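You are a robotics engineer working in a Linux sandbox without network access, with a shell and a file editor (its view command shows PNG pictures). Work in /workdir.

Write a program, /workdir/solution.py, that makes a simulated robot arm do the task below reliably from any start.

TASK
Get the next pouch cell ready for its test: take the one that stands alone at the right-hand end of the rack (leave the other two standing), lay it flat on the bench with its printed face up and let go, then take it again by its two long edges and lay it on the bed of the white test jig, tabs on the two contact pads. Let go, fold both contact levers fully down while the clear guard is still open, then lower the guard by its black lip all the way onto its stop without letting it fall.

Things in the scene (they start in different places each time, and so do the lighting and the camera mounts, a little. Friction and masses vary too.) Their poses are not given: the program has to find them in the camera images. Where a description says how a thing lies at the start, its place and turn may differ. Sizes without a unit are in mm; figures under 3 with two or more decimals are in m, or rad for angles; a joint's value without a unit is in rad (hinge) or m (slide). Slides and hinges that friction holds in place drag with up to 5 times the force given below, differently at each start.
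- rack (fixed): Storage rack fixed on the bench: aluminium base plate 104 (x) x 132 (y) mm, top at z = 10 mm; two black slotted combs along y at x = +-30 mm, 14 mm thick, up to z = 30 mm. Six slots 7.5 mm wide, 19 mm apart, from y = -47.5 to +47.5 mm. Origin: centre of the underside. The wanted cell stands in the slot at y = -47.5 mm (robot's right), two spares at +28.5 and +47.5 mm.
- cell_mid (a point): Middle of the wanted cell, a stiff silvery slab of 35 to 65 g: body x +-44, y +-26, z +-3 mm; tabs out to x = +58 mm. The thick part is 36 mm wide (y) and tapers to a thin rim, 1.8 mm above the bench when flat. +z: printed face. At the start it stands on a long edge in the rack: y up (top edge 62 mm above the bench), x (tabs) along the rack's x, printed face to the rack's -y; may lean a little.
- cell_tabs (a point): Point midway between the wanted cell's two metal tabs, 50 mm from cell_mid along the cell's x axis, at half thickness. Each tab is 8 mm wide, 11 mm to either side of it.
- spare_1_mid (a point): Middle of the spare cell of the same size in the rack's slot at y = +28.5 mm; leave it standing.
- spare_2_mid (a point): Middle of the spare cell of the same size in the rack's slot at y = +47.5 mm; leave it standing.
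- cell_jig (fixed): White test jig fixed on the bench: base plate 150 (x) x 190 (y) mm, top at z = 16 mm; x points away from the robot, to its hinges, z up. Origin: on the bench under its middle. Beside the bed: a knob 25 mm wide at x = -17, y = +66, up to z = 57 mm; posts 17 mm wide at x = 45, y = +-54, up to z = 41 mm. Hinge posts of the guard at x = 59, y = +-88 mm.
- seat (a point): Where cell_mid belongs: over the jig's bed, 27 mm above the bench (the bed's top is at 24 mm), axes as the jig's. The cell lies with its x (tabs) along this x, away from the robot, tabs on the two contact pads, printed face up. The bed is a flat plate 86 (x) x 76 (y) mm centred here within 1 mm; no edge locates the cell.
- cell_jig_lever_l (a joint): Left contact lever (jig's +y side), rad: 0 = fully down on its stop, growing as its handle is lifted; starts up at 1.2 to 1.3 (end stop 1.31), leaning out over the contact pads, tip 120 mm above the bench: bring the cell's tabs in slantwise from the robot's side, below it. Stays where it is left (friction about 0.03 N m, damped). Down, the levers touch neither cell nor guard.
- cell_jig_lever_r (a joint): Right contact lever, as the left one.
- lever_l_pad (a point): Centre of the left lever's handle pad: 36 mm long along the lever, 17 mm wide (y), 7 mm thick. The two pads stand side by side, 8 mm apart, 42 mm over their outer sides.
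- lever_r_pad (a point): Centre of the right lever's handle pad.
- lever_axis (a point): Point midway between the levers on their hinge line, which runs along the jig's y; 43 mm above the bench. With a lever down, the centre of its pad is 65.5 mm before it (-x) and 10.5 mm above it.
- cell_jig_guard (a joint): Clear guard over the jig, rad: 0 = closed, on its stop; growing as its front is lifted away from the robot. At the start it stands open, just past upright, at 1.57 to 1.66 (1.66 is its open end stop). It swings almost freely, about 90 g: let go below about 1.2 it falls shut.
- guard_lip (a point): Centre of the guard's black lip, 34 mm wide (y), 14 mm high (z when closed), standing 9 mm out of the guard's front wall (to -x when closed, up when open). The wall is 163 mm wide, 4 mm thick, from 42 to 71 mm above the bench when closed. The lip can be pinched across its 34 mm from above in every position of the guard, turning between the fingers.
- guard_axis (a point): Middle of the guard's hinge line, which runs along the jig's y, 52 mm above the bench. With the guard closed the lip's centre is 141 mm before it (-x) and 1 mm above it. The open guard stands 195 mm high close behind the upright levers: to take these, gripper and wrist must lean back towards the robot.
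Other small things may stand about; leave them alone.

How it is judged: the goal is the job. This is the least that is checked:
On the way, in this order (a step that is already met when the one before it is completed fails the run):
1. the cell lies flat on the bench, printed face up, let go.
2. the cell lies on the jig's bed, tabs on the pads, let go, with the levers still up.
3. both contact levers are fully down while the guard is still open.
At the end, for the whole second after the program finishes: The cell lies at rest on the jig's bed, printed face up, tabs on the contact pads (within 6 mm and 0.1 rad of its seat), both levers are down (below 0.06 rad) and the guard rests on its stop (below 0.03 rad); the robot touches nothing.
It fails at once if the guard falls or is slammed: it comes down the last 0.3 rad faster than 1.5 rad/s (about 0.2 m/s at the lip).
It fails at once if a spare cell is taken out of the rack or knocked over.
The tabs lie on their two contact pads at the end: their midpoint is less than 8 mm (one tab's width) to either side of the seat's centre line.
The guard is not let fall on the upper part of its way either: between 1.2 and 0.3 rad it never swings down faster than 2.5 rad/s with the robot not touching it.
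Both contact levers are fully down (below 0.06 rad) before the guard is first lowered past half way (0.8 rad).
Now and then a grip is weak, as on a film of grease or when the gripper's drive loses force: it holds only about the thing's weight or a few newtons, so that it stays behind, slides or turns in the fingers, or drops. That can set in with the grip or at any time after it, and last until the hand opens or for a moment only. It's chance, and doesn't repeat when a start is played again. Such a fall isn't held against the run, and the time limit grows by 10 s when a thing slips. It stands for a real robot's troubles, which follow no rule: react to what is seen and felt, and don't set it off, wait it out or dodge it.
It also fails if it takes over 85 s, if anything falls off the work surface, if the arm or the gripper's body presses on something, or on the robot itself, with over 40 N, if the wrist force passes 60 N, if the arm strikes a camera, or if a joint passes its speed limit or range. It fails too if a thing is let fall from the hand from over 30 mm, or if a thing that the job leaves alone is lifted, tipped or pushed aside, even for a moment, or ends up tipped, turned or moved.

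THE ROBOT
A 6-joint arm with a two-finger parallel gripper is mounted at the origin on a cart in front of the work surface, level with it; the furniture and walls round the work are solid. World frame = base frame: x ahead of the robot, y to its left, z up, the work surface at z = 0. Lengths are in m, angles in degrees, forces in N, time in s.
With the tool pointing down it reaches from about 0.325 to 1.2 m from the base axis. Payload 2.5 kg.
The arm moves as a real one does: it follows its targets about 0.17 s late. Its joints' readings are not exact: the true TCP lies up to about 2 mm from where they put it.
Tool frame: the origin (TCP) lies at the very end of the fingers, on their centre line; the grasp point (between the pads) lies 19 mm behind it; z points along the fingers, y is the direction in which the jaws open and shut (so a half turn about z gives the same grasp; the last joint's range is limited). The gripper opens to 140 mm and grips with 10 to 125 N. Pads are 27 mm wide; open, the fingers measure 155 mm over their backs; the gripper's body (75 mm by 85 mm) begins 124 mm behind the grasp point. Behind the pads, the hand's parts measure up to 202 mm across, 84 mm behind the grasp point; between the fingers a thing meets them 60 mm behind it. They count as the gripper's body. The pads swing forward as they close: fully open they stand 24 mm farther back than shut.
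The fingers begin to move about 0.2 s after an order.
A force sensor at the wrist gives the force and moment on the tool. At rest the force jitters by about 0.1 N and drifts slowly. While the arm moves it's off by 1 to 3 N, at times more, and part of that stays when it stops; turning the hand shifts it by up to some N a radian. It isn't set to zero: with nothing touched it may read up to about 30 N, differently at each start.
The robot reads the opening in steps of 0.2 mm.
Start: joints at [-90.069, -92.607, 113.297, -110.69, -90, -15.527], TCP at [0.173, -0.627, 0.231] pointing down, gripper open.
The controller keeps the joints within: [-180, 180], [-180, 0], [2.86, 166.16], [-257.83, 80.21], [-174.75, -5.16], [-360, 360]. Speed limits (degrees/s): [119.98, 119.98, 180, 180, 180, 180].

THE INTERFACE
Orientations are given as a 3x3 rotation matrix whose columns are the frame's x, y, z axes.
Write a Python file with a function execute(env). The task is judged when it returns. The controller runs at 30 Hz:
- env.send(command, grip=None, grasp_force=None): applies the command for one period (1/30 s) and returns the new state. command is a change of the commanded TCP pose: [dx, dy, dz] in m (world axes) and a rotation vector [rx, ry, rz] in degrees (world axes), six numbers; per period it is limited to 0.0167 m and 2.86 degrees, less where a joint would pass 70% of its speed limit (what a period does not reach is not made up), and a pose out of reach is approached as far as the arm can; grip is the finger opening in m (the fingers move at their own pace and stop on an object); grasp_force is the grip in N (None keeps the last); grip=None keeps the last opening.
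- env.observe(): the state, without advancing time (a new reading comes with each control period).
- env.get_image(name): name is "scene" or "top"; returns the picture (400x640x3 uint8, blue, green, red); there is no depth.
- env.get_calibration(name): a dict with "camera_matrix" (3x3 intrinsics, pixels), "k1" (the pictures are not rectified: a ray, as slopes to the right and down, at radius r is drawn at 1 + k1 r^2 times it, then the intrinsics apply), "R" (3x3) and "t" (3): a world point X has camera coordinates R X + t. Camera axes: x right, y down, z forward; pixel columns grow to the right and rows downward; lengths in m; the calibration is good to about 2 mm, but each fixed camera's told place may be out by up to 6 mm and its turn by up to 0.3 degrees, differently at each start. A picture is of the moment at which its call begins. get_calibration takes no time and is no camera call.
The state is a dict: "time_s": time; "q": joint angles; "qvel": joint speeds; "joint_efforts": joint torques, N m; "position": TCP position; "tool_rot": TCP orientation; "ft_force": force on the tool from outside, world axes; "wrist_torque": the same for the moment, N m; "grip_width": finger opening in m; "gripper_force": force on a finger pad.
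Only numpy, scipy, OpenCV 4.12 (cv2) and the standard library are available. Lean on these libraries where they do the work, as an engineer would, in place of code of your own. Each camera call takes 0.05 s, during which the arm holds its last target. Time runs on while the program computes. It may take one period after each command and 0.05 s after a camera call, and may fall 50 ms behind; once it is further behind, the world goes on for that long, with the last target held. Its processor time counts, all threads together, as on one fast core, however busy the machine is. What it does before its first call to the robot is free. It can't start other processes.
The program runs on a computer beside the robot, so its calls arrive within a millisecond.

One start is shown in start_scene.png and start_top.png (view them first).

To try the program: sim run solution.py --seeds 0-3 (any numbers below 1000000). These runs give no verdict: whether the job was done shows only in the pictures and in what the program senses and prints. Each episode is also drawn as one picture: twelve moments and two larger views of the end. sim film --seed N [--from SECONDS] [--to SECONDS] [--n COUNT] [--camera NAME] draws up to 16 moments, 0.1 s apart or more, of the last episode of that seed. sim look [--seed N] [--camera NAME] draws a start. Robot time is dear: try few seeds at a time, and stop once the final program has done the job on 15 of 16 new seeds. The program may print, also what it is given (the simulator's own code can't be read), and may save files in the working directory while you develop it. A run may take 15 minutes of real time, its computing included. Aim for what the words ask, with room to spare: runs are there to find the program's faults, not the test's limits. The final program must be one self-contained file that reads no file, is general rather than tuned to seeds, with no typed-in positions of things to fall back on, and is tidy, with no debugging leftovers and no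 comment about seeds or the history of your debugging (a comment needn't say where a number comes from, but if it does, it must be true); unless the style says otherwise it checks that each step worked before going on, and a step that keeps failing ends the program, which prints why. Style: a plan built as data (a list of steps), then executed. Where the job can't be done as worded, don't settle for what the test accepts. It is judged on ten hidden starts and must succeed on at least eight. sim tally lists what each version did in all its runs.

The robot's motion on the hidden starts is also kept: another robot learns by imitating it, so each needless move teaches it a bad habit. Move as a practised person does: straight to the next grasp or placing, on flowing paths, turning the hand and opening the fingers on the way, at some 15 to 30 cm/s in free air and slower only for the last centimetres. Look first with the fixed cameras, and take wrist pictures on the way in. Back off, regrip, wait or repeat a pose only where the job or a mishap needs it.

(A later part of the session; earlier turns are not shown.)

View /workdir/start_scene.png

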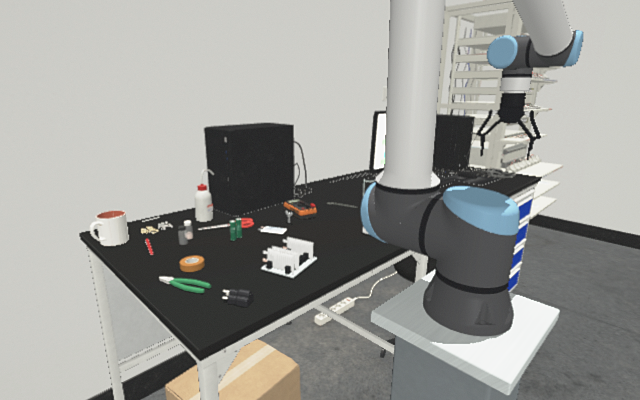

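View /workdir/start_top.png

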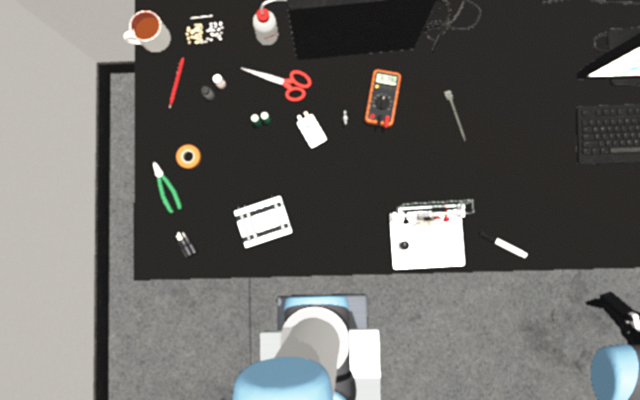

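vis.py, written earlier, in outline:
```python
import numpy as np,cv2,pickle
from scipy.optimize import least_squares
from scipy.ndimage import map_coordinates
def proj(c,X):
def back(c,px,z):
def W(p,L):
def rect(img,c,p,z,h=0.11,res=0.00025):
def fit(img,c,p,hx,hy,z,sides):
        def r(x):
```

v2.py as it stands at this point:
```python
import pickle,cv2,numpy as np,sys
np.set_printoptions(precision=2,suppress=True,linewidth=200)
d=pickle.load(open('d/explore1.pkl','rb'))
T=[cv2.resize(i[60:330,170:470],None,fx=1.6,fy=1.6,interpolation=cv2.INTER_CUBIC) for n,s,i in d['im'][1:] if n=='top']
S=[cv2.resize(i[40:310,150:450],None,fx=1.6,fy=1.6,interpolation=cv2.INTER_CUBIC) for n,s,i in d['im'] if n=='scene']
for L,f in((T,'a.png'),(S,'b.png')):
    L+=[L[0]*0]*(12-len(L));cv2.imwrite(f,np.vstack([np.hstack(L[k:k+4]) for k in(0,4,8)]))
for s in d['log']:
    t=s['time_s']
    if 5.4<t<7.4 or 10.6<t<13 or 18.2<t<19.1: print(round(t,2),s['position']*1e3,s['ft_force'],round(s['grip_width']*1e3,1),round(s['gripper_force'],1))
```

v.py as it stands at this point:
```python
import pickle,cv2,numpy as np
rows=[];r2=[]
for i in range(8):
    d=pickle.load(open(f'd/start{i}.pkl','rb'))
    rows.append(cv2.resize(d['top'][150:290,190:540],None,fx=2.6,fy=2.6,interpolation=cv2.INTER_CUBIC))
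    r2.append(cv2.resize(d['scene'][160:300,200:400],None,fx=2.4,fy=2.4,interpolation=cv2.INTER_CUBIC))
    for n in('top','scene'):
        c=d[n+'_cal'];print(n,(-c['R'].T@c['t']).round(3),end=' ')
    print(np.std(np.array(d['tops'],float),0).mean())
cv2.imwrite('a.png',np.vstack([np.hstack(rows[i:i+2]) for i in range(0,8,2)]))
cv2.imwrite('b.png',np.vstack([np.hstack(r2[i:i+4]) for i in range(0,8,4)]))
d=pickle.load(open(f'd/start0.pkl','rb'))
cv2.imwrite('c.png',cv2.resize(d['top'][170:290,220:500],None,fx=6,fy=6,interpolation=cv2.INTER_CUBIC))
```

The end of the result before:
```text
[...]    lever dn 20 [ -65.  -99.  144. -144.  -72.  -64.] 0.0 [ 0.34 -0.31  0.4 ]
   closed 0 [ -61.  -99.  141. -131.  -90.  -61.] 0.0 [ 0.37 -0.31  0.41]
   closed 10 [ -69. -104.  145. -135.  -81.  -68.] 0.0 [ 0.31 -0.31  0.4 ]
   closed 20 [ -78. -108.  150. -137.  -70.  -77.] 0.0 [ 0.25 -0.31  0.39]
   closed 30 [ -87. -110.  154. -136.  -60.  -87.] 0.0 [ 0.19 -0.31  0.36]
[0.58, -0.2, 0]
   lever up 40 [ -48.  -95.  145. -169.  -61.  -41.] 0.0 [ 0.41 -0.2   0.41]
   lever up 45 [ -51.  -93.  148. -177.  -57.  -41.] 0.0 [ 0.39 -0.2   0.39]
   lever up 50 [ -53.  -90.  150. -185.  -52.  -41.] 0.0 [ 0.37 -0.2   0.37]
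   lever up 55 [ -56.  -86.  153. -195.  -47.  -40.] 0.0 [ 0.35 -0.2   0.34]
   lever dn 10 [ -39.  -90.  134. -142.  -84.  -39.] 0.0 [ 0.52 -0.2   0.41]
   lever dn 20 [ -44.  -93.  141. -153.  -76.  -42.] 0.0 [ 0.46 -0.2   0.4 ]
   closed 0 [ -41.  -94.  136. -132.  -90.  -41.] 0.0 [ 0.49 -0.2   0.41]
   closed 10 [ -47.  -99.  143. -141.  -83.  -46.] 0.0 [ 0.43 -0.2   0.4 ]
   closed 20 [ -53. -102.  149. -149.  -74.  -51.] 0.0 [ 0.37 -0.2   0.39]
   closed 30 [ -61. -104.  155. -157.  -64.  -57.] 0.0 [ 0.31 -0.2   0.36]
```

```bash
cd /workdir; cat > plot.py <<'E'
import pickle,cv2,numpy as np,sys
def plot(f,t0=0,t1=99,out='p.png'):
    d=pickle.load(open(f,'rb'));L=[s for s in d['log'] if t0<=s['time_s']<=t1];t=np.array([s['time_s'] for s in L])
    F=np.array([s['ft_force'] for s in L])-d['log'][0]['ft_force'];P=np.array([s['position'] for s in L])
    v=np.r_[0,np.linalg.norm(np.diff(P,axis=0),axis=1)/np.diff(t)]
    rows=[('F',F),('z mm, speed',np.c_[P[:,2]*1e3,v*1e3]),('width, gf',np.array([[s['grip_width']*1e3,s['gripper_force']] for s in L]))]
    ims=[]
    for n,Y in rows:
        im=np.full((300,1800,3),255,np.uint8);lo,hi=Y.min(),Y.max()+1e-6
        X=lambda t_:50+(t_-t[0])/(t[-1]-t[0])*1740;Z=lambda y:285-(y-lo)/(hi-lo)*270
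        for k in range(int(t[0])+1,int(t[-1])+1):cv2.line(im,(int(X(k)),0),(int(X(k)),300),(225,)*3);cv2.putText(im,str(k),(int(X(k)),298),0,.4,(0,0,0))
        for y in np.linspace(lo,hi,7):cv2.line(im,(50,int(Z(y))),(1800,int(Z(y))),(225,)*3);cv2.putText(im,'%.1f'%y,(0,int(Z(y))),0,.4,(0,0,0))
        for y,c in zip(Y.T,((0,0,255),(0,160,0),(255,0,0))):cv2.polylines(im,[np.c_[X(t),Z(y)].astype(np.int32)],False,c,1,cv2.LINE_AA)
        cv2.putText(im,n,(60,15),0,.5,(0,0,0));ims.append(im)
    cv2.imwrite(out,np.vstack(ims))
if __name__=='__main__': plot(sys.argv[1],*map(float,sys.argv[2:]))
E
python3 plot.py d/explore1.pkl
python3 - <<'E'
import pickle,cv2,numpy as np
from vis import *
d=pickle.load(open('d/explore1.pkl','rb'));T=[i for n,s,i in d['im'] if n=='top'];c=d['cal']['top']
r=[rect(T[k],c,[.5,.005,.045],.003,h=.075,res=.00025) for k in(4,6)]
x=r[1].astype(float);r.append(cv2.merge([np.clip(128+(x[...,0]-x[...,2])*6,0,255).astype(np.uint8)]*3))
cv2.imwrite('a.png',np.hstack(r))
E
```

View /workdir/p.png

View /workdir/a.png

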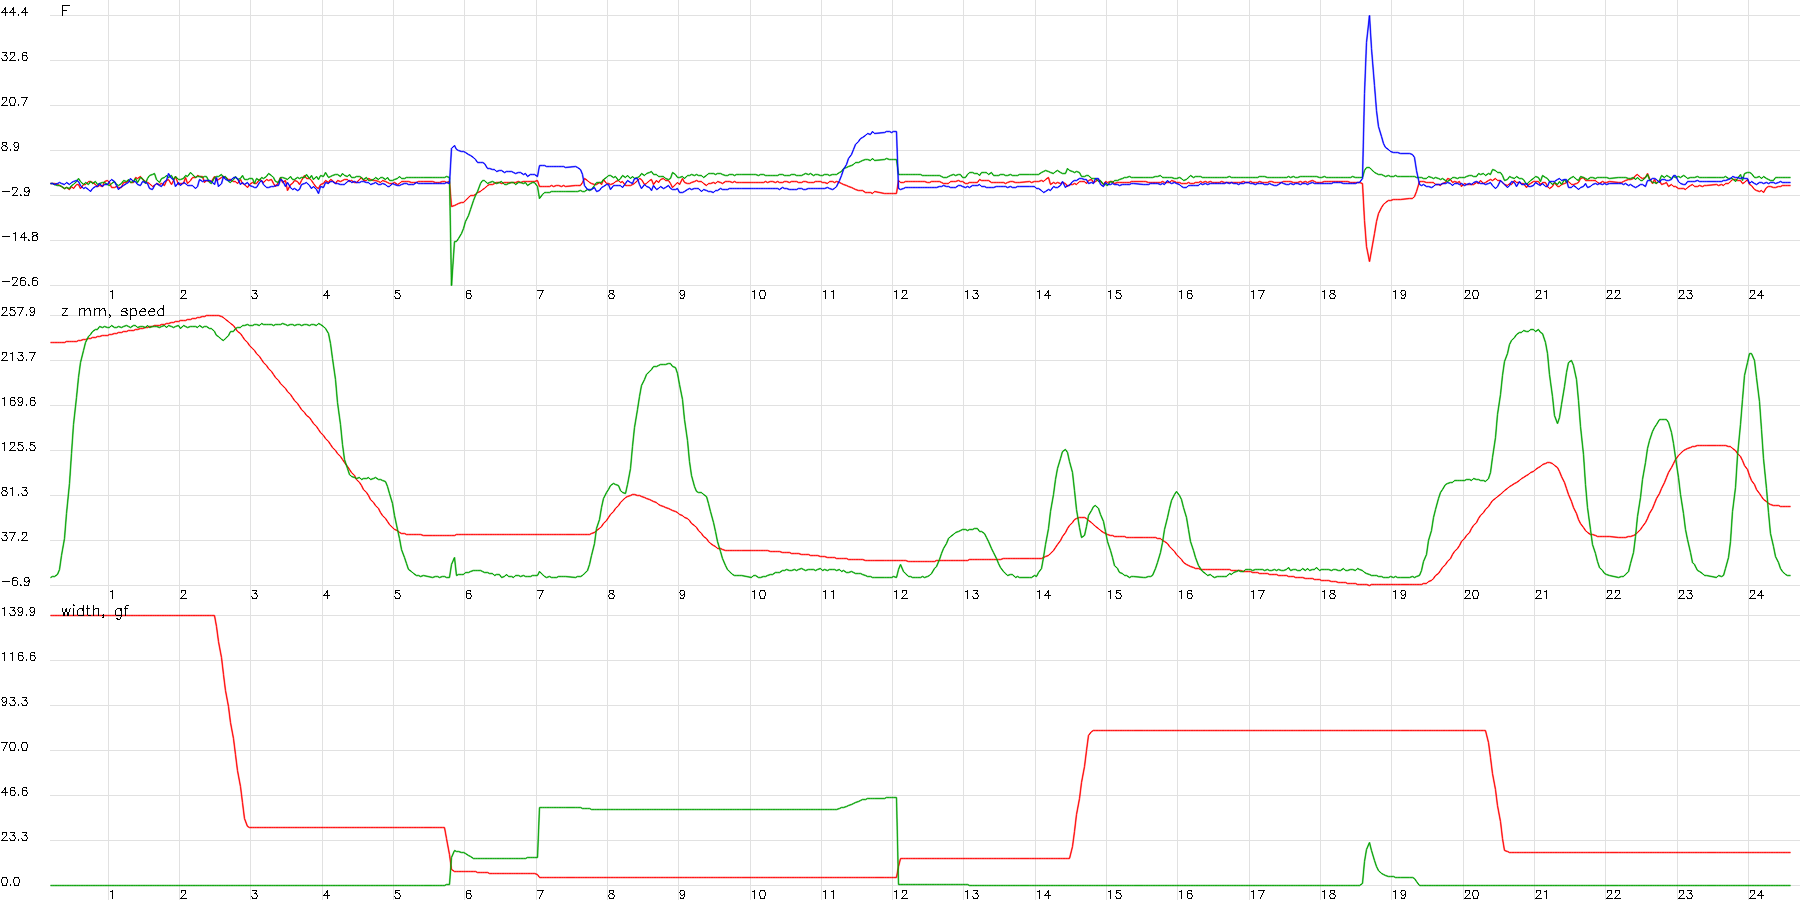

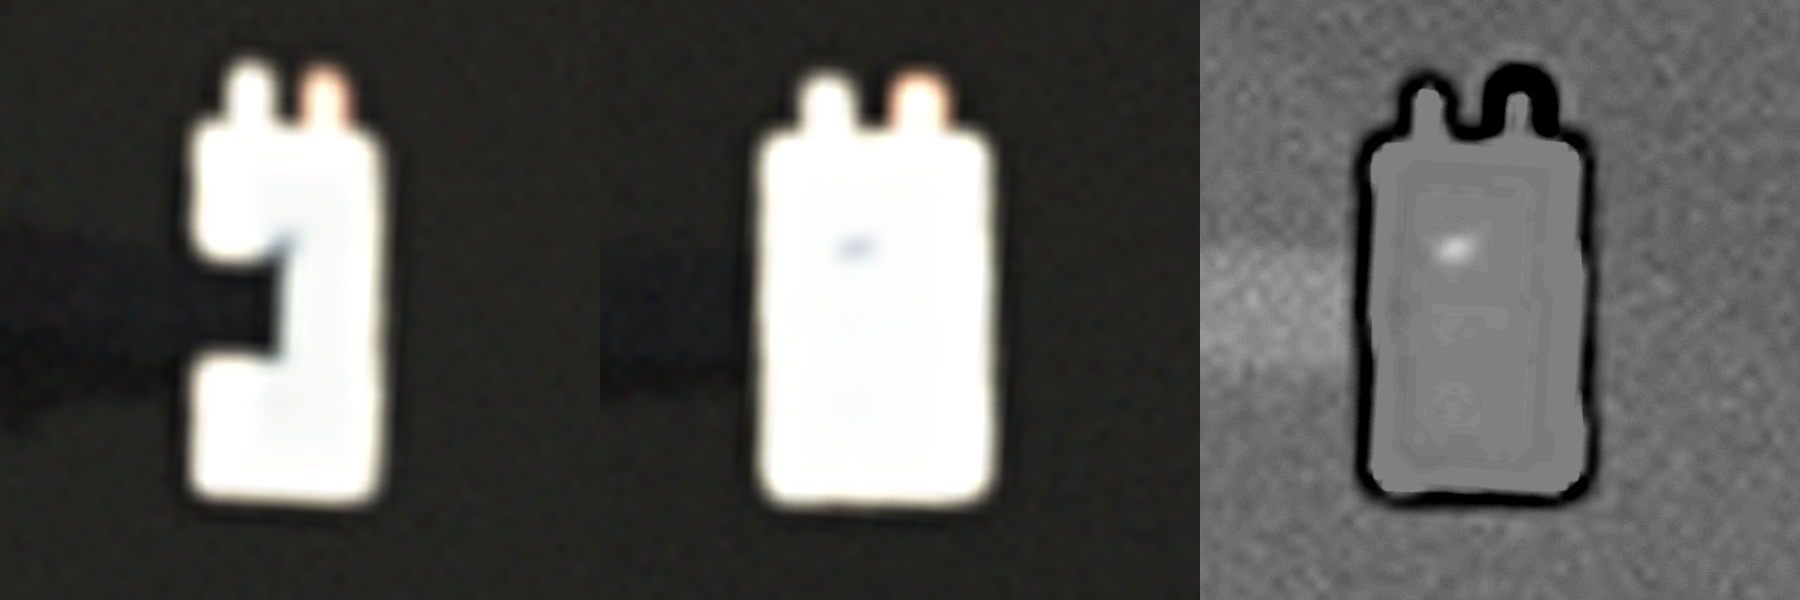

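```bash
cd /workdir; cat > solution.py <<'E'
"""Take a pouch cell from the rack, lay it flat, seat it on the test jig, fold the levers, close the guard.

Lengths are in m and angles in rad. A frame is (x, y, yaw) on the bench. A hand pose is
(x, y, z, yaw, lean, roll): lean tips the wrist back towards the frame's -x, roll tips it to the frame's +y.
"""
from collections import deque, namedtuple

import cv2
import numpy as np
from scipy.ndimage import map_coordinates
from scipy.optimize import least_squares
from scipy.spatial.transform import Rotation

DT = 1 / 30
FAST, NEAR, CREEP = 0.27, 0.10, 0.004     # m/s: free air, beside things, onto something hard
TURN = 1.15                               # rad/s

# Hand
HAND_DOWN = Rotation.from_matrix(np.diag([1.0, -1.0, -1.0]))
PAD_HALF = 0.0135
CAP_HEIGHT, CAP_RADIUS = 0.402, 0.046     # blue wrist cap, on the tool's axis behind the TCP

# Rack and cell
SLOT_Y = -0.0475
RACK_GRIP_Z = 0.042
STICK_OUT = 0.031                         # from the fingertips to the cell's lower edge
LAY_ROLL = np.radians(50)
CELL_WIDTH = 0.052

# Jig, in its own frame
PLATE_FRONT = -0.0795
KNOB = np.array([-0.017, 0.066, 0.055])
SEAT_X, BED_Z = -0.017, 0.024
LEVER_AXIS = np.array([0.059, 0.043])
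LEVER_TOP = 0.014                         # handle's top face above the hinge line
GUARD_AXIS = np.array([0.059, 0.052])
GUARD_WALL = 0.1365                       # hinge line to the front wall's outer face


class Mishap(Exception):
    """A step did not work; `resume` names the step to go on from, if not the step itself."""

    def __init__(self, why, resume=None):
        super().__init__(why)
        self.resume = resume


class Hopeless(Exception):
    """The job cannot go on."""


# ---------------------------------------------------------------- geometry

def to_world(frame, points):
    c, s = np.cos(frame[2]), np.sin(frame[2])
    return np.asarray(points, float) @ [[c, s, 0], [-s, c, 0], [0, 0, 1]] + [frame[0], frame[1], 0]


def to_frame(frame, points):
    return to_world((0, 0, -frame[2]), np.asarray(points, float) - [frame[0], frame[1], 0])


def pose_in(frame, x, y, z, lean=0.0, roll=0.0):
    return np.r_[to_world(frame, [x, y, z]), frame[2], lean, roll]


def raised(pose, dz):
    return pose + [0, 0, dz, 0, 0, 0]


def rotation_of(pose):
    return Rotation.from_euler("ZYX", [pose[3], -pose[4], -pose[5]]) * HAND_DOWN


def wrap(angle, period=2 * np.pi):
    return (angle + period / 2) % period - period / 2


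def tip_setback(width):
    """How far behind the TCP the fingertips stand at this opening (they swing on 100 mm links)."""
    return 0.1 - np.sqrt(0.1 ** 2 - (width / 2 - 0.005) ** 2)


def pad_point_pose(jig, point, lean, across, behind=0.0):
    """Hand pose that puts a point of the pads (across: along tool x; behind the tip) at jig (x, z)."""
    c, s = np.cos(lean), np.sin(lean)
    x, z = point - across * np.array([c, s]) + behind * np.array([s, -c])
    return pose_in(jig, x, 0, z, lean)


def about_hinge(axis, angle, before, above):
    """Jig (x, z) of a point of a hinged part, given how far before and above the hinge it is when shut."""
    c, s = np.cos(angle), np.sin(angle)
    return axis + before * np.array([-c, s]) + above * np.array([s, c])


# ---------------------------------------------------------------- vision

class Camera:
    """The top camera. Its told pose is corrected from sightings of the robot's wrist cap."""

    def __init__(self, env):
        self.env = env
        cal = env.get_calibration("top")
        self.K, self.k1 = np.array(cal["camera_matrix"], float), cal["k1"]
        self.told_R = np.array(cal["R"], float)
        self.told_centre = -self.told_R.T @ cal["t"]
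        self.R, self.centre = self.told_R, self.told_centre
        self.sightings = []

    def picture(self):
        return self.env.get_image("top").astype(np.float32)

    def project(self, points):
        ray = (np.asarray(points) - self.centre) @ self.R.T
        slope = ray[..., :2] / ray[..., 2:]
        slope = slope * (1 + self.k1 * (slope ** 2).sum(-1, keepdims=True))
        return slope * np.diag(self.K)[:2] + self.K[:2, 2]

    def on_plane(self, pixels, z):
        slope = cv2.undistortPoints(np.array(pixels, float).reshape(-1, 1, 2), self.K,
                                    np.array([self.k1, 0, 0, 0]))[:, 0]
        ray = np.c_[slope, np.ones(len(slope))] @ self.R
        return self.centre + ray * (z - self.centre[2]) / ray[:, 2:]

    def sample(self, channel, points):
        pixels = self.project(points)
        return map_coordinates(channel, [pixels[..., 1], pixels[..., 0]], order=1, mode="nearest")

    def patch(self, channel, frame, xs, ys, z):
        """The picture over a level grid of a frame, indexed [x, y]."""
        x, y = np.meshgrid(xs, ys, indexing="ij")
        return self.sample(channel, to_world(frame, np.stack([x, y, np.full_like(x, z)], -1)))

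    def remember(self, frame, z):
        """A frame as two pixels, so that it follows later corrections of the camera's pose."""
        return self.project(to_world(frame, [[0, 0, z], [0.05, 0, z]])), z

    def recall(self, seen):
        origin, ahead = self.on_plane(*seen)
        return np.array([origin[0], origin[1], np.arctan2(*(ahead - origin)[1::-1])])

    def sight_wrist(self, state):
        """With the hand upright, find the round wrist cap and refit the camera's pose."""
        image = self.picture()
        cap = state["position"] - CAP_HEIGHT * state["tool_rot"][:, 2]
        around = np.linspace(0, 2 * np.pi, 48, endpoint=False)
        spokes = np.c_[np.cos(around), np.sin(around), np.zeros(48)]
        points = cap + spokes[:, None] * np.linspace(0.068, 0.02, 49)[:, None]
        blue = self.sample(image[..., 0] - image[..., 2], points)
        level = np.median(blue[:, -5:]) / 2
        rim, found = first_crossings(blue, points, np.full(48, level))
        if level < 5 or found.sum() < 36:
            return
        rim = rim[found, :2]
        x, y, radius2 = np.linalg.lstsq(np.c_[2 * rim, np.ones(len(rim))], (rim ** 2).sum(1), rcond=None)[0]
        radii = np.linalg.norm(rim - [x, y], axis=1)
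        if abs(radii.mean() - CAP_RADIUS) < 0.004 and radii.std() < 0.002:
            self.sightings.append((cap, self.project([x, y, cap[2]])))
            self.refit()

    def refit(self):
        points, pixels = map(np.array, zip(*self.sightings))

        def residuals(error):
            self.centre = self.told_centre + 0.003 * error[:3]
            self.R = self.told_R @ Rotation.from_rotvec(0.002 * error[3:]).as_matrix()
            return np.r_[(self.project(points) - pixels).ravel() / 0.5, error]

        residuals(least_squares(residuals, np.zeros(6), method="lm", max_nfev=21).x)


def first_crossings(profiles, points, levels):
    """Where each profile first rises through its level, and whether it does."""
    rows = np.arange(len(profiles))
    i = np.argmax(profiles > levels[:, None], axis=1)
    low, high = profiles[rows, i - 1], profiles[rows, i]
    share = (levels - low) / np.maximum(high - low, 1e-6)
    return points[rows, i - 1] + share[:, None] * (points[rows, i] - points[rows, i - 1]), i > 0


def fit_outline(camera, grey, frame, sides, height):
    """Fit a bright slab's outline. A side is (outward normal, distance from the origin, from, to).

    Bright things look larger than they are, so a common margin is fitted too. Returns the frame
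    and the share of the outline that agrees with it.
    """
    inwards = np.linspace(0.012, -0.007, 39)
    for _ in range(2):
        points, normals, distances = [], [], []
        for normal, distance, start, end in sides:
            normal = np.array([*normal, 0.0])
            faces_camera = to_frame(frame, camera.centre) @ normal > distance
            along = np.linspace(start, end, 20)[:, None] * np.abs(normal[[1, 0, 2]])
            along[:, 2] = 0 if faces_camera else height
            points.append(to_world(frame, along[:, None] + (distance + inwards)[:, None] * normal))
            normals += [normal] * 20
            distances += [distance] * 20
        points = np.concatenate(points)
        profiles = camera.sample(grey, points)
        outside, inside = profiles[:, :4].mean(1), profiles.max(1)
        edge, found = first_crossings(profiles, points, (outside + inside) / 2)
        found &= inside - outside > 50
        if found.mean() < 0.4:
            return frame, 0.0
        edge, normals, distances = edge[found], np.array(normals)[found], np.array(distances)[found]
        fit = least_squares(lambda p: (to_frame(p, edge) * normals).sum(1) - distances - p[3],
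                            [*frame, 0.002], loss="soft_l1", f_scale=0.0005, x_scale=[1, 1, 20, 1], max_nfev=8)
        frame = fit.x[:3]
    return frame, (np.abs(fit.fun) < 0.0015).sum() / len(found)


def bright_boxes(camera, mask, z, size, tolerance):
    """Frames (yaw within a quarter turn of 0) of the mask's blobs that measure about `size` (x, y)."""
    for contour in cv2.findContours(mask.astype(np.uint8), cv2.RETR_LIST, cv2.CHAIN_APPROX_SIMPLE)[0]:
        if cv2.contourArea(contour) < 200:
            continue
        (x, y), (a, b), angle = cv2.minAreaRect(camera.on_plane(contour[:, 0], z)[:, :2].astype(np.float32))
        if (a > b) != (size[0] > size[1]):
            a, b, angle = b, a, angle + 90
        if max(abs(a - size[0]), abs(b - size[1])) < tolerance:
            yield np.array([x, y, wrap(np.radians(angle), np.pi)])


def bright_mask(grey):
    return (grey > 130).astype(np.uint8)


def find_jig(camera, grey):
    """The white plate's three free edges give the frame; the dark knob confirms it."""
    mask = cv2.morphologyEx(bright_mask(grey), cv2.MORPH_OPEN, np.ones((9, 9)))
    sides = [((-1, 0), -PLATE_FRONT, -0.085, 0.085), ((0, 1), 0.095, -0.07, 0.035), ((0, -1), 0.095, -0.07, 0.025)]
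    for box in bright_boxes(camera, mask, 0.016, (0.15, 0.19), 0.03):
        box[:2] = to_world(box, [-0.075 - PLATE_FRONT, 0, 0])[:2]
        frame, agreement = fit_outline(camera, grey, box, sides, 0.016)
        if agreement > 0.6 and camera.sample(grey, to_world(frame, KNOB + [[0, 0.006, 0], [0, -0.006, 0]])).min() < 150:
            return frame
    raise Hopeless("the jig is not to be seen")


def find_rack(camera, grey):
    """A bright plate of the rack's size, crossed by two dark combs."""
    mask = cv2.morphologyEx(bright_mask(grey), cv2.MORPH_CLOSE, np.ones((5, 5)))
    sides = [((s, 0), 0.052, -0.058, 0.058) for s in (-1, 1)] + [((0, s), 0.066, -0.046, 0.046) for s in (-1, 1)]
    for box in bright_boxes(camera, mask, 0.01, (0.104, 0.132), 0.018):
        frame, agreement = fit_outline(camera, grey, box, sides, 0.01)
        comb_a, middle, comb_b = camera.patch(grey, frame, [-0.03, 0.0, 0.03], np.linspace(-0.03, 0.01, 9), 0.025).mean(1)
        if agreement > 0.5 and max(comb_a, comb_b) < middle - 30:
            return frame
    raise Hopeless("the rack is not to be seen")


def find_flat_cell(camera, image, start_grey):
    """The cell lying on bench that was bare at the start: (frame, printed face up), or None."""
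    grey = image.mean(2)
    mask = bright_mask(grey) & (1 - cv2.dilate(bright_mask(start_grey), np.ones((3, 3))))
    mask = cv2.morphologyEx(mask, cv2.MORPH_OPEN, cv2.getStructuringElement(cv2.MORPH_ELLIPSE, (7, 7)))
    sides = [((-1, 0), 0.044, -0.02, 0.02)] + [((0, s), CELL_WIDTH / 2, -0.038, 0.038) for s in (-1, 1)]
    for box in bright_boxes(camera, mask, 0.003, (0.094, 0.054), 0.016):
        ends = [camera.patch(grey, box, s * np.linspace(0.044, 0.06, 9), [-0.011, 0.011], 0.003).mean() for s in (1, -1)]
        box[2] = wrap(box[2] + np.pi * (ends[1] > ends[0]))
        frame, agreement = fit_outline(camera, grey, box, sides, 0.003)
        if agreement > 0.6:
            # Seen on the printed face with the tabs ahead, the copper tab is the right one.
            red = camera.patch(image[..., 2] - image[..., 0], frame, np.linspace(0.048, 0.06, 7),
                               np.linspace(-0.019, 0.019, 20), 0.003)
            return frame, red[:, :10].mean() > red[:, 10:].mean()
    return None


def find_guard_angle(camera, grey, jig):
    """Angle of the open guard, from the thin bright line of its upper front edge; None if it is not there."""
    angles = np.linspace(1.5, 1.72, 45)
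    ys = np.linspace(-0.075, 0.075, 60)
    edge = np.array([about_hinge(GUARD_AXIS, a, GUARD_WALL, 0.019) for a in angles])
    points = np.stack(np.broadcast_arrays(edge[:, :1], ys, edge[:, 1:]), -1)
    line, before, behind = (camera.sample(grey, to_world(jig, points + [dx, 0, 0])) for dx in (0, -0.005, 0.005))
    ridge = np.median(line - np.maximum(before, behind), axis=1)
    return angles[ridge.argmax()] if ridge.max() > 12 else None


def find_lay_place(camera, grey, rack, jig):
    """Bare bench between rack and jig with room for the cell and, to its left, the tilted hand."""
    step = 0.005
    xs, ys = np.arange(-0.25, 0.25, step), np.arange(0.0, 0.6, step)
    view = camera.patch(grey, jig, xs, ys, 0.0)
    bare = (view < np.median(view) + 45).astype(np.uint8)
    room = cv2.erode(bare, np.ones((33, 41), np.uint8), anchor=(12, 16), borderValue=0)
    i, j = np.nonzero(room)
    if not len(i):
        raise Hopeless("there is no free place on the bench to lay the cell")
    places = to_world(jig, np.c_[xs[i], ys[j], np.zeros(len(i))])[:, :2]
    best = np.linalg.norm(places - (rack[:2] + to_world(jig, [-0.04, 0, 0])[:2]) / 2, axis=1).argmin()
    return np.r_[places[best], jig[2]]


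# ---------------------------------------------------------------- motion

class Arm:
    """Streams straight segments through a smoothing window, so that one move flows into the next."""

    WINDOW = np.hanning(13)[1:-1] / np.hanning(13).sum()

    def __init__(self, env):
        self.env = env
        self.state = env.observe()
        self.command = self.pose()
        self.forces = deque([self.state["ft_force"]] * 15, 15)
        self.width = self.grip_force = None
        self.holding = None               # (least opening, Mishap) while something must stay in the fingers
        self.hold(self.command)

    def pose(self):
        yaw, pitch, roll = (Rotation.from_matrix(self.state["tool_rot"]) * HAND_DOWN.inv()).as_euler("ZYX")
        return np.r_[self.state["position"], yaw, -pitch, -roll]

    def hold(self, pose):
        """Drop what is left of the path and stay at this pose."""
        self.target = np.array(pose)
        self.recent = deque([self.target] * len(self.WINDOW), len(self.WINDOW))

    def new_force(self):
        """Force that has come up within the last few tenths of a second."""
        return self.forces[-1] - np.median(list(self.forces)[:-3], axis=0)

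    def tick(self):
        self.recent.append(self.target)
        command = self.WINDOW @ np.array(self.recent)
        turn = (rotation_of(command) * rotation_of(self.command).inv()).as_rotvec(degrees=True)
        self.state = self.env.send(np.r_[command[:3] - self.command[:3], turn],
                                   grip=self.width, grasp_force=self.grip_force)
        self.command = command
        self.forces.append(self.state["ft_force"])
        if self.holding and self.state["grip_width"] < self.holding[0]:
            mishap, self.holding = self.holding[1], None
            self.target = self.recent[len(self.recent) // 2]
            raise mishap

    def wait(self, seconds):
        for _ in range(round(seconds / DT)):
            self.tick()

    def move(self, pose, speed=FAST, until=None):
        """Head for a pose without waiting to arrive. True if `until` came true on the way."""
        start = self.target
        way = pose - start
        steps = max(1, int(np.ceil(max(np.linalg.norm(way[:3]) / speed, np.linalg.norm(way[3:]) / TURN) / DT)))
        for i in range(1, steps + 1):
            self.target = start + way * i / steps
            self.tick()
            if until and until():
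                return True
        return False

    def arrive(self, within=0.0005, until=None):
        for _ in range(24):
            if np.linalg.norm(self.state["position"] - self.target[:3]) < within:
                break
            self.tick()
            if until and until():
                return True
        return False

    def lower_onto(self, path, threshold, back_off=0.0):
        """Follow (pose, speed) pairs until something bears the hand. Returns the pose there, or None."""
        def borne():
            return self.new_force()[2] > threshold

        if any(self.move(pose, speed, borne) for pose, speed in path) or self.arrive(until=borne):
            contact = np.r_[self.state["position"], self.command[3:]]
            self.hold(raised(contact, back_off))
            return contact
        return None

    def pinch(self, force, give_way=True):
        """Close gently, giving way sideways so that the hand centres on what it takes. Returns the opening."""
        free = np.median(list(self.forces)[-5:], axis=0)
        sideways = np.r_[self.state["tool_rot"][:, 1], 0, 0, 0]
        self.width, self.grip_force, steady = self.state["grip_width"], force, 0
        for _ in range(60):
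            self.width = max(0.0, self.width - 0.07 * DT)
            push = (self.state["ft_force"] - free) @ sideways[:3]
            if give_way and abs(push) > 1.5:
                self.hold(self.target + sideways * np.clip(0.0008 * push, -0.012, 0.012) * DT)
            before = self.state["grip_width"]
            self.tick()
            stalled = abs(self.state["grip_width"] - before) < 0.0005 and (self.width == 0 or before - self.width > 0.02)
            steady = steady + 1 if stalled and (abs(push) < 4 or not give_way) else 0
            if steady >= 4 and (self.state["gripper_force"] > 0.5 * force or steady >= 12):
                break
        self.width = 0.0
        return self.state["grip_width"]

    def release(self, width):
        self.holding, self.width = None, width
        for _ in range(20):
            self.tick()
            if self.state["grip_width"] > width - 0.003:
                break


# ---------------------------------------------------------------- the steps

class Job:
    def __init__(self, env):
        self.arm, self.camera = Arm(env), Camera(env)
        self.seen = {}
        self.bench_z = 0.0                # the height that the arm reads when its TCP is at bench level

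    def frame(self, name):
        return self.camera.recall(self.seen[name])

    def survey(self):
        camera = self.camera
        self.start_grey = grey = camera.picture().mean(2)
        jig, rack = find_jig(camera, grey), find_rack(camera, grey)
        self.seen["jig"], self.seen["rack"] = camera.remember(jig, 0.016), camera.remember(rack, 0.01)
        self.seen["place"] = camera.remember(find_lay_place(camera, grey, rack, jig), 0.0)
        self.guard_angle = find_guard_angle(camera, grey, jig) or 1.615
        print("jig", jig.round(4), "rack", rack.round(4), self.frame("place").round(3), self.guard_angle)

    def take_from_rack(self):
        arm = self.arm
        above = pose_in(self.frame("rack"), 0, SLOT_Y, 0.11)
        arm.width = 0.04
        if np.linalg.norm(above[:2] - arm.target[:2]) > 0.5:
            # Swing round the base, high enough to pass the open guard.
            midway = (above + arm.target) / 2
            midway[:2] *= max(1, 0.42 / np.linalg.norm(midway[:2]))
            midway[2] = max(arm.target[2], 0.22)
            arm.move(midway)
        arm.move(above)
        arm.move(raised(above, -0.04), NEAR)
        self.camera.sight_wrist(arm.state)
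        arm.width = 0.022
        arm.move(pose_in(self.frame("rack"), 0, SLOT_Y, RACK_GRIP_Z), NEAR)
        arm.arrive(0.001)
        p0 = arm.pose()
        width = arm.pinch(22)
        print("rack", width, (to_frame(self.frame("rack"), arm.target[:3]) * 1e3).round(1))
        if not 0.002 < width < 0.009:
            raise Mishap("the fingers did not close on the cell in the rack")
        arm.holding = (0.0015, Mishap("the cell slipped out of the fingers", "find the cell"))
        arm.move(raised(arm.target, 0.042), 0.12)

    def lay_on_bench(self):
        arm, place = self.arm, self.frame("place")
        touch = pose_in(place, 0, 0, STICK_OUT * np.cos(LAY_ROLL), roll=LAY_ROLL)
        arm.move(raised(touch, 0.03))
        contact = arm.lower_onto([(raised(touch, 0.003), NEAR), (raised(touch, -0.008), 0.015)], 3.5, 0.0005)
        print("lay", contact)
        arm.holding, arm.width = None, 0.013
        self.camera.picture()
        arm.release(0.013)
        # Draw the lower finger out level, so that the cell sinks down along it.
        arm.move(pose_in(place, 0, 0.04, arm.target[2] + 0.002, roll=LAY_ROLL), 0.06)
        arm.move(pose_in(place, 0, 0.045, 0.04, roll=LAY_ROLL - 0.2), NEAR)
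        found = find_flat_cell(self.camera, self.camera.picture(), self.start_grey)
        if not (found and found[1]):
            raise Mishap("the cell does not lie flat with its printed face up", "find the cell")
        self.seen["cell"] = self.camera.remember(found[0], 0.003)
        print("cell", to_frame(place, [*found[0][:2], 0]).round(4), found[0][2] - place[2])

    def take_by_edges(self):
        arm, opening = self.arm, 0.07
        arm.width = opening
        above = pose_in(self.frame("cell"), 0, 0, 0.04)
        arm.move(above)
        arm.move(raised(above, -0.022), 0.06)
        self.camera.sight_wrist(arm.state)
        touch = pose_in(self.frame("cell"), 0, 0, self.bench_z - tip_setback(opening))
        arm.move(raised(touch, 0.006), 0.06)
        clearance = tip_setback(opening) - tip_setback(CELL_WIDTH) + 0.0007
        contact = arm.lower_onto([(raised(touch, 0.002), 0.02), (raised(touch, -0.005), CREEP)], 3.5, clearance)
        if contact is None or contact[2] > touch[2] + 0.0035:
            raise Mishap("the fingertips did not meet the bench beside the cell", "find the cell")
        self.bench_z = contact[2] + tip_setback(opening)
        self.grip_z = arm.target[2]
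        width = arm.pinch(20, give_way=False)
        print("edges", width, self.bench_z, (self.camera.centre - self.camera.told_centre).round(4), len(self.camera.sightings))
        if abs(width - CELL_WIDTH) > 0.006:
            raise Mishap("the fingers did not close on the cell's long edges", "find the cell")
        arm.holding = (0.04, Mishap("the cell slipped out of the fingers", "find the cell"))

    def seat_on_jig(self):
        arm, jig = self.arm, self.frame("jig")
        arm.move(raised(arm.target, 0.02), 0.12)
        arm.move(pose_in(jig, SEAT_X - 0.028, 0.125, 0.073))      # over the knob
        arm.move(pose_in(jig, SEAT_X - 0.028, 0.008, 0.073))
        seat = pose_in(jig, SEAT_X, 0, self.grip_z + BED_Z)
        arm.move(raised(seat, 0.008), NEAR)
        contact = arm.lower_onto([(raised(seat, 0.0012), 0.025), (raised(seat, -0.004), CREEP)], 3.5, 0.0003)
        print("seat", contact is not None and contact[2] - seat[2], arm.state["grip_width"])
        if contact is None or abs(contact[2] - seat[2]) > 0.003:
            raise Mishap("the cell did not come down on the bed", "find the cell")
        arm.release(0.066)
        self.camera.sight_wrist(arm.state)

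    def fold_levers(self):
        """Hook both handles with the fingertips' near corners, draw them forward and press them home."""
        arm, jig = self.arm, self.frame("jig")

        def corner_at(point, lean):
            return raised(pad_point_pose(jig, np.array(point), lean, -PAD_HALF), self.bench_z)

        def on_handle(angle):
            share = angle / 1.2
            point = about_hinge(LEVER_AXIS, angle, 0.066 + 0.006 * share, LEVER_TOP)
            return corner_at(point, 0.3 + (lean - 0.3) * share)

        lean = np.radians(45)
        arm.move(raised(arm.target, 0.015), NEAR)
        arm.width = 0.017
        arm.move(corner_at((0.01, 0.137), lean * 0.9))
        arm.move(corner_at((0.054, 0.137), lean), 0.12)
        arm.move(corner_at((0.055, 0.123), lean), 0.05)
        for angle in np.linspace(1.2, 0.1, 8):
            arm.move(on_handle(angle), 0.07)
        home = on_handle(0)
        contact = arm.lower_onto([(raised(home, 0.002), 0.025), (raised(home, -0.005), 0.005)], 7)
        print("levers", contact is not None and contact[2] - home[2])
        if contact is None or abs(contact[2] - home[2]) > 0.003:
            raise Mishap("the levers did not come down on their stops")
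        arm.wait(0.1)

    def close_guard(self):
        """Pinch the lip with the pads' far corners, just clear of the wall, and swing it down."""
        arm, jig = self.arm, self.frame("jig")
        inset, start = 0.0045, self.guard_angle

        def on_lip(angle, out=0.0):
            point = about_hinge(GUARD_AXIS, angle, GUARD_WALL + 0.0085 + out, 0.001)
            lean = np.interp(angle, [0, 1.6], [0.3, -0.3])
            return raised(pad_point_pose(jig, point, lean, PAD_HALF - inset, inset + tip_setback(0.034)), self.bench_z)

        arm.move(raised(arm.target, 0.015), NEAR)
        arm.width = 0.054
        arm.move(pose_in(jig, 0.012, 0, 0.215, -0.1))
        arm.move(on_lip(start, 0.025), 0.15)
        arm.move(on_lip(start), 0.06)
        arm.arrive(0.001)
        before = arm.target
        width = arm.pinch(15)
        print("lip", width, (to_frame(jig, arm.target[:3]) * 1e3).round(1))
        if abs(width - 0.034) > 0.005:
            raise Mishap("the fingers did not close on the guard's lip")
        centring = arm.target - before
        arm.holding = (0.026, Mishap("the guard's lip slipped out of the fingers"))
        for angle in np.linspace(start, 0.2, 20):
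            arm.move(on_lip(angle) + centring, 0.10)
        contact = arm.lower_onto([(on_lip(0.06) + centring, 0.05), (on_lip(-0.1) + centring, 0.012)], 5)
        print("guard", contact is not None and contact[2] - on_lip(0)[2])
        if contact is None:
            raise Mishap("the guard did not come down on its stop")
        arm.release(0.054)
        arm.move(arm.target + np.r_[to_world((0, 0, jig[2]), [-0.025, 0, 0.06]), 0, 0, 0], 0.15)
        arm.arrive(0.002)
        self.camera.picture()


Step = namedtuple("Step", "name action")

PLAN = [
    Step("find rack and jig", Job.survey),
    Step("take the cell from the rack", Job.take_from_rack),
    Step("lay it on the bench", Job.lay_on_bench),
    Step("take it by its long edges", Job.take_by_edges),
    Step("seat it on the jig", Job.seat_on_jig),
    Step("fold the levers", Job.fold_levers),
    Step("close the guard", Job.close_guard),
]


def execute(env):
    job = Job(env)
    for step in PLAN:
        try:
            step.action(job)
            print(step.name, round(job.arm.state["time_s"], 1))
        except (Mishap, Hopeless) as why:
            print(f"Stopped at '{step.name}': {why}")
            return
E
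cat > off.py <<'E'
import pickle,time,numpy as np,glob
import solution as S
class Env:
    def __init__(s,cal,im): s.cal=cal;s.im=im
    def get_calibration(s,n): return s.cal
    def get_image(s,n): return s.im
if __name__=='__main__':
  np.set_printoptions(precision=4,suppress=True)
  for i in range(8):
    d=pickle.load(open(f'd/start{i}.pkl','rb'));c=S.Camera(Env(d['top_cal'],d['top']));g=c.picture().mean(2);t=time.time()
    j=S.find_jig(c,g);r=S.find_rack(c,g)
    try:p=S.find_lay_place(c,g,r,j)
    except Exception as e:p=e
    print(j,r,p,S.find_guard_angle(c,g,j),round(time.time()-t,3))
  d=pickle.load(open('d/explore1.pkl','rb'));T=[(s,i) for n,s,i in d['im'] if n=='top'];e=Env(d['cal']['top'],0);c=S.Camera(e)
  t=time.time();print(S.find_flat_cell(c,T[6][1].astype(np.float32),T[0][1].mean(2)),time.time()-t)
  for k in(2,8,9):
    t=time.time();e.im=T[k][1];c.sight_wrist(T[k][0]);print(len(c.sightings),c.centre-c.told_centre,time.time()-t)
E
python3 off.py
```

```text
[ 0.4753 -0.2019  0.1053] [ 0.5417  0.2389 -0.3342] [0.488  0.0106 0.1053] 1.595 0.055
[ 0.5345 -0.1977  0.0449] [ 0.497   0.2281 -0.097 ] [0.4951 0.0107 0.0449] 1.645 0.029
[ 0.4767 -0.3089  0.013 ] [ 0.4696  0.246  -0.47  ] [ 0.4531 -0.0342  0.013 ] 1.6199999999999999 0.027
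[ 0.5702 -0.2789  0.0627] [ 0.4496  0.2492 -0.2024] [ 0.4887 -0.0185  0.0627] 1.59 0.028
[ 0.5538 -0.2748  0.1783] [ 0.4546  0.2282 -0.0829] [ 0.4839 -0.0283  0.1783] 1.65 0.025
[ 0.4838 -0.1872 -0.0395] [ 0.5152  0.2414 -0.3935] [ 0.4769  0.0183 -0.0395] 1.63 0.026
[ 0.4897 -0.278   0.1151] [ 0.3987  0.2871 -0.1229] [0.4222 0.0011 0.1151] 1.64 0.028
[ 0.5821 -0.2236  0.3379] [ 0.4301  0.2367 -0.545 ] [ 0.4883 -0.0021  0.3379] 1.605 0.027
(array([0.4961, 0.0109, 0.0491]), np.True_) 0.04746365547180176
1 [ 0.0035 -0.004  -0.0005] 0.006361722946166992
2 [ 0.0033 -0.0048  0.0012] 0.00499725341796875
3 [ 0.003  -0.0052  0.0029] 0.004935264587402344
```

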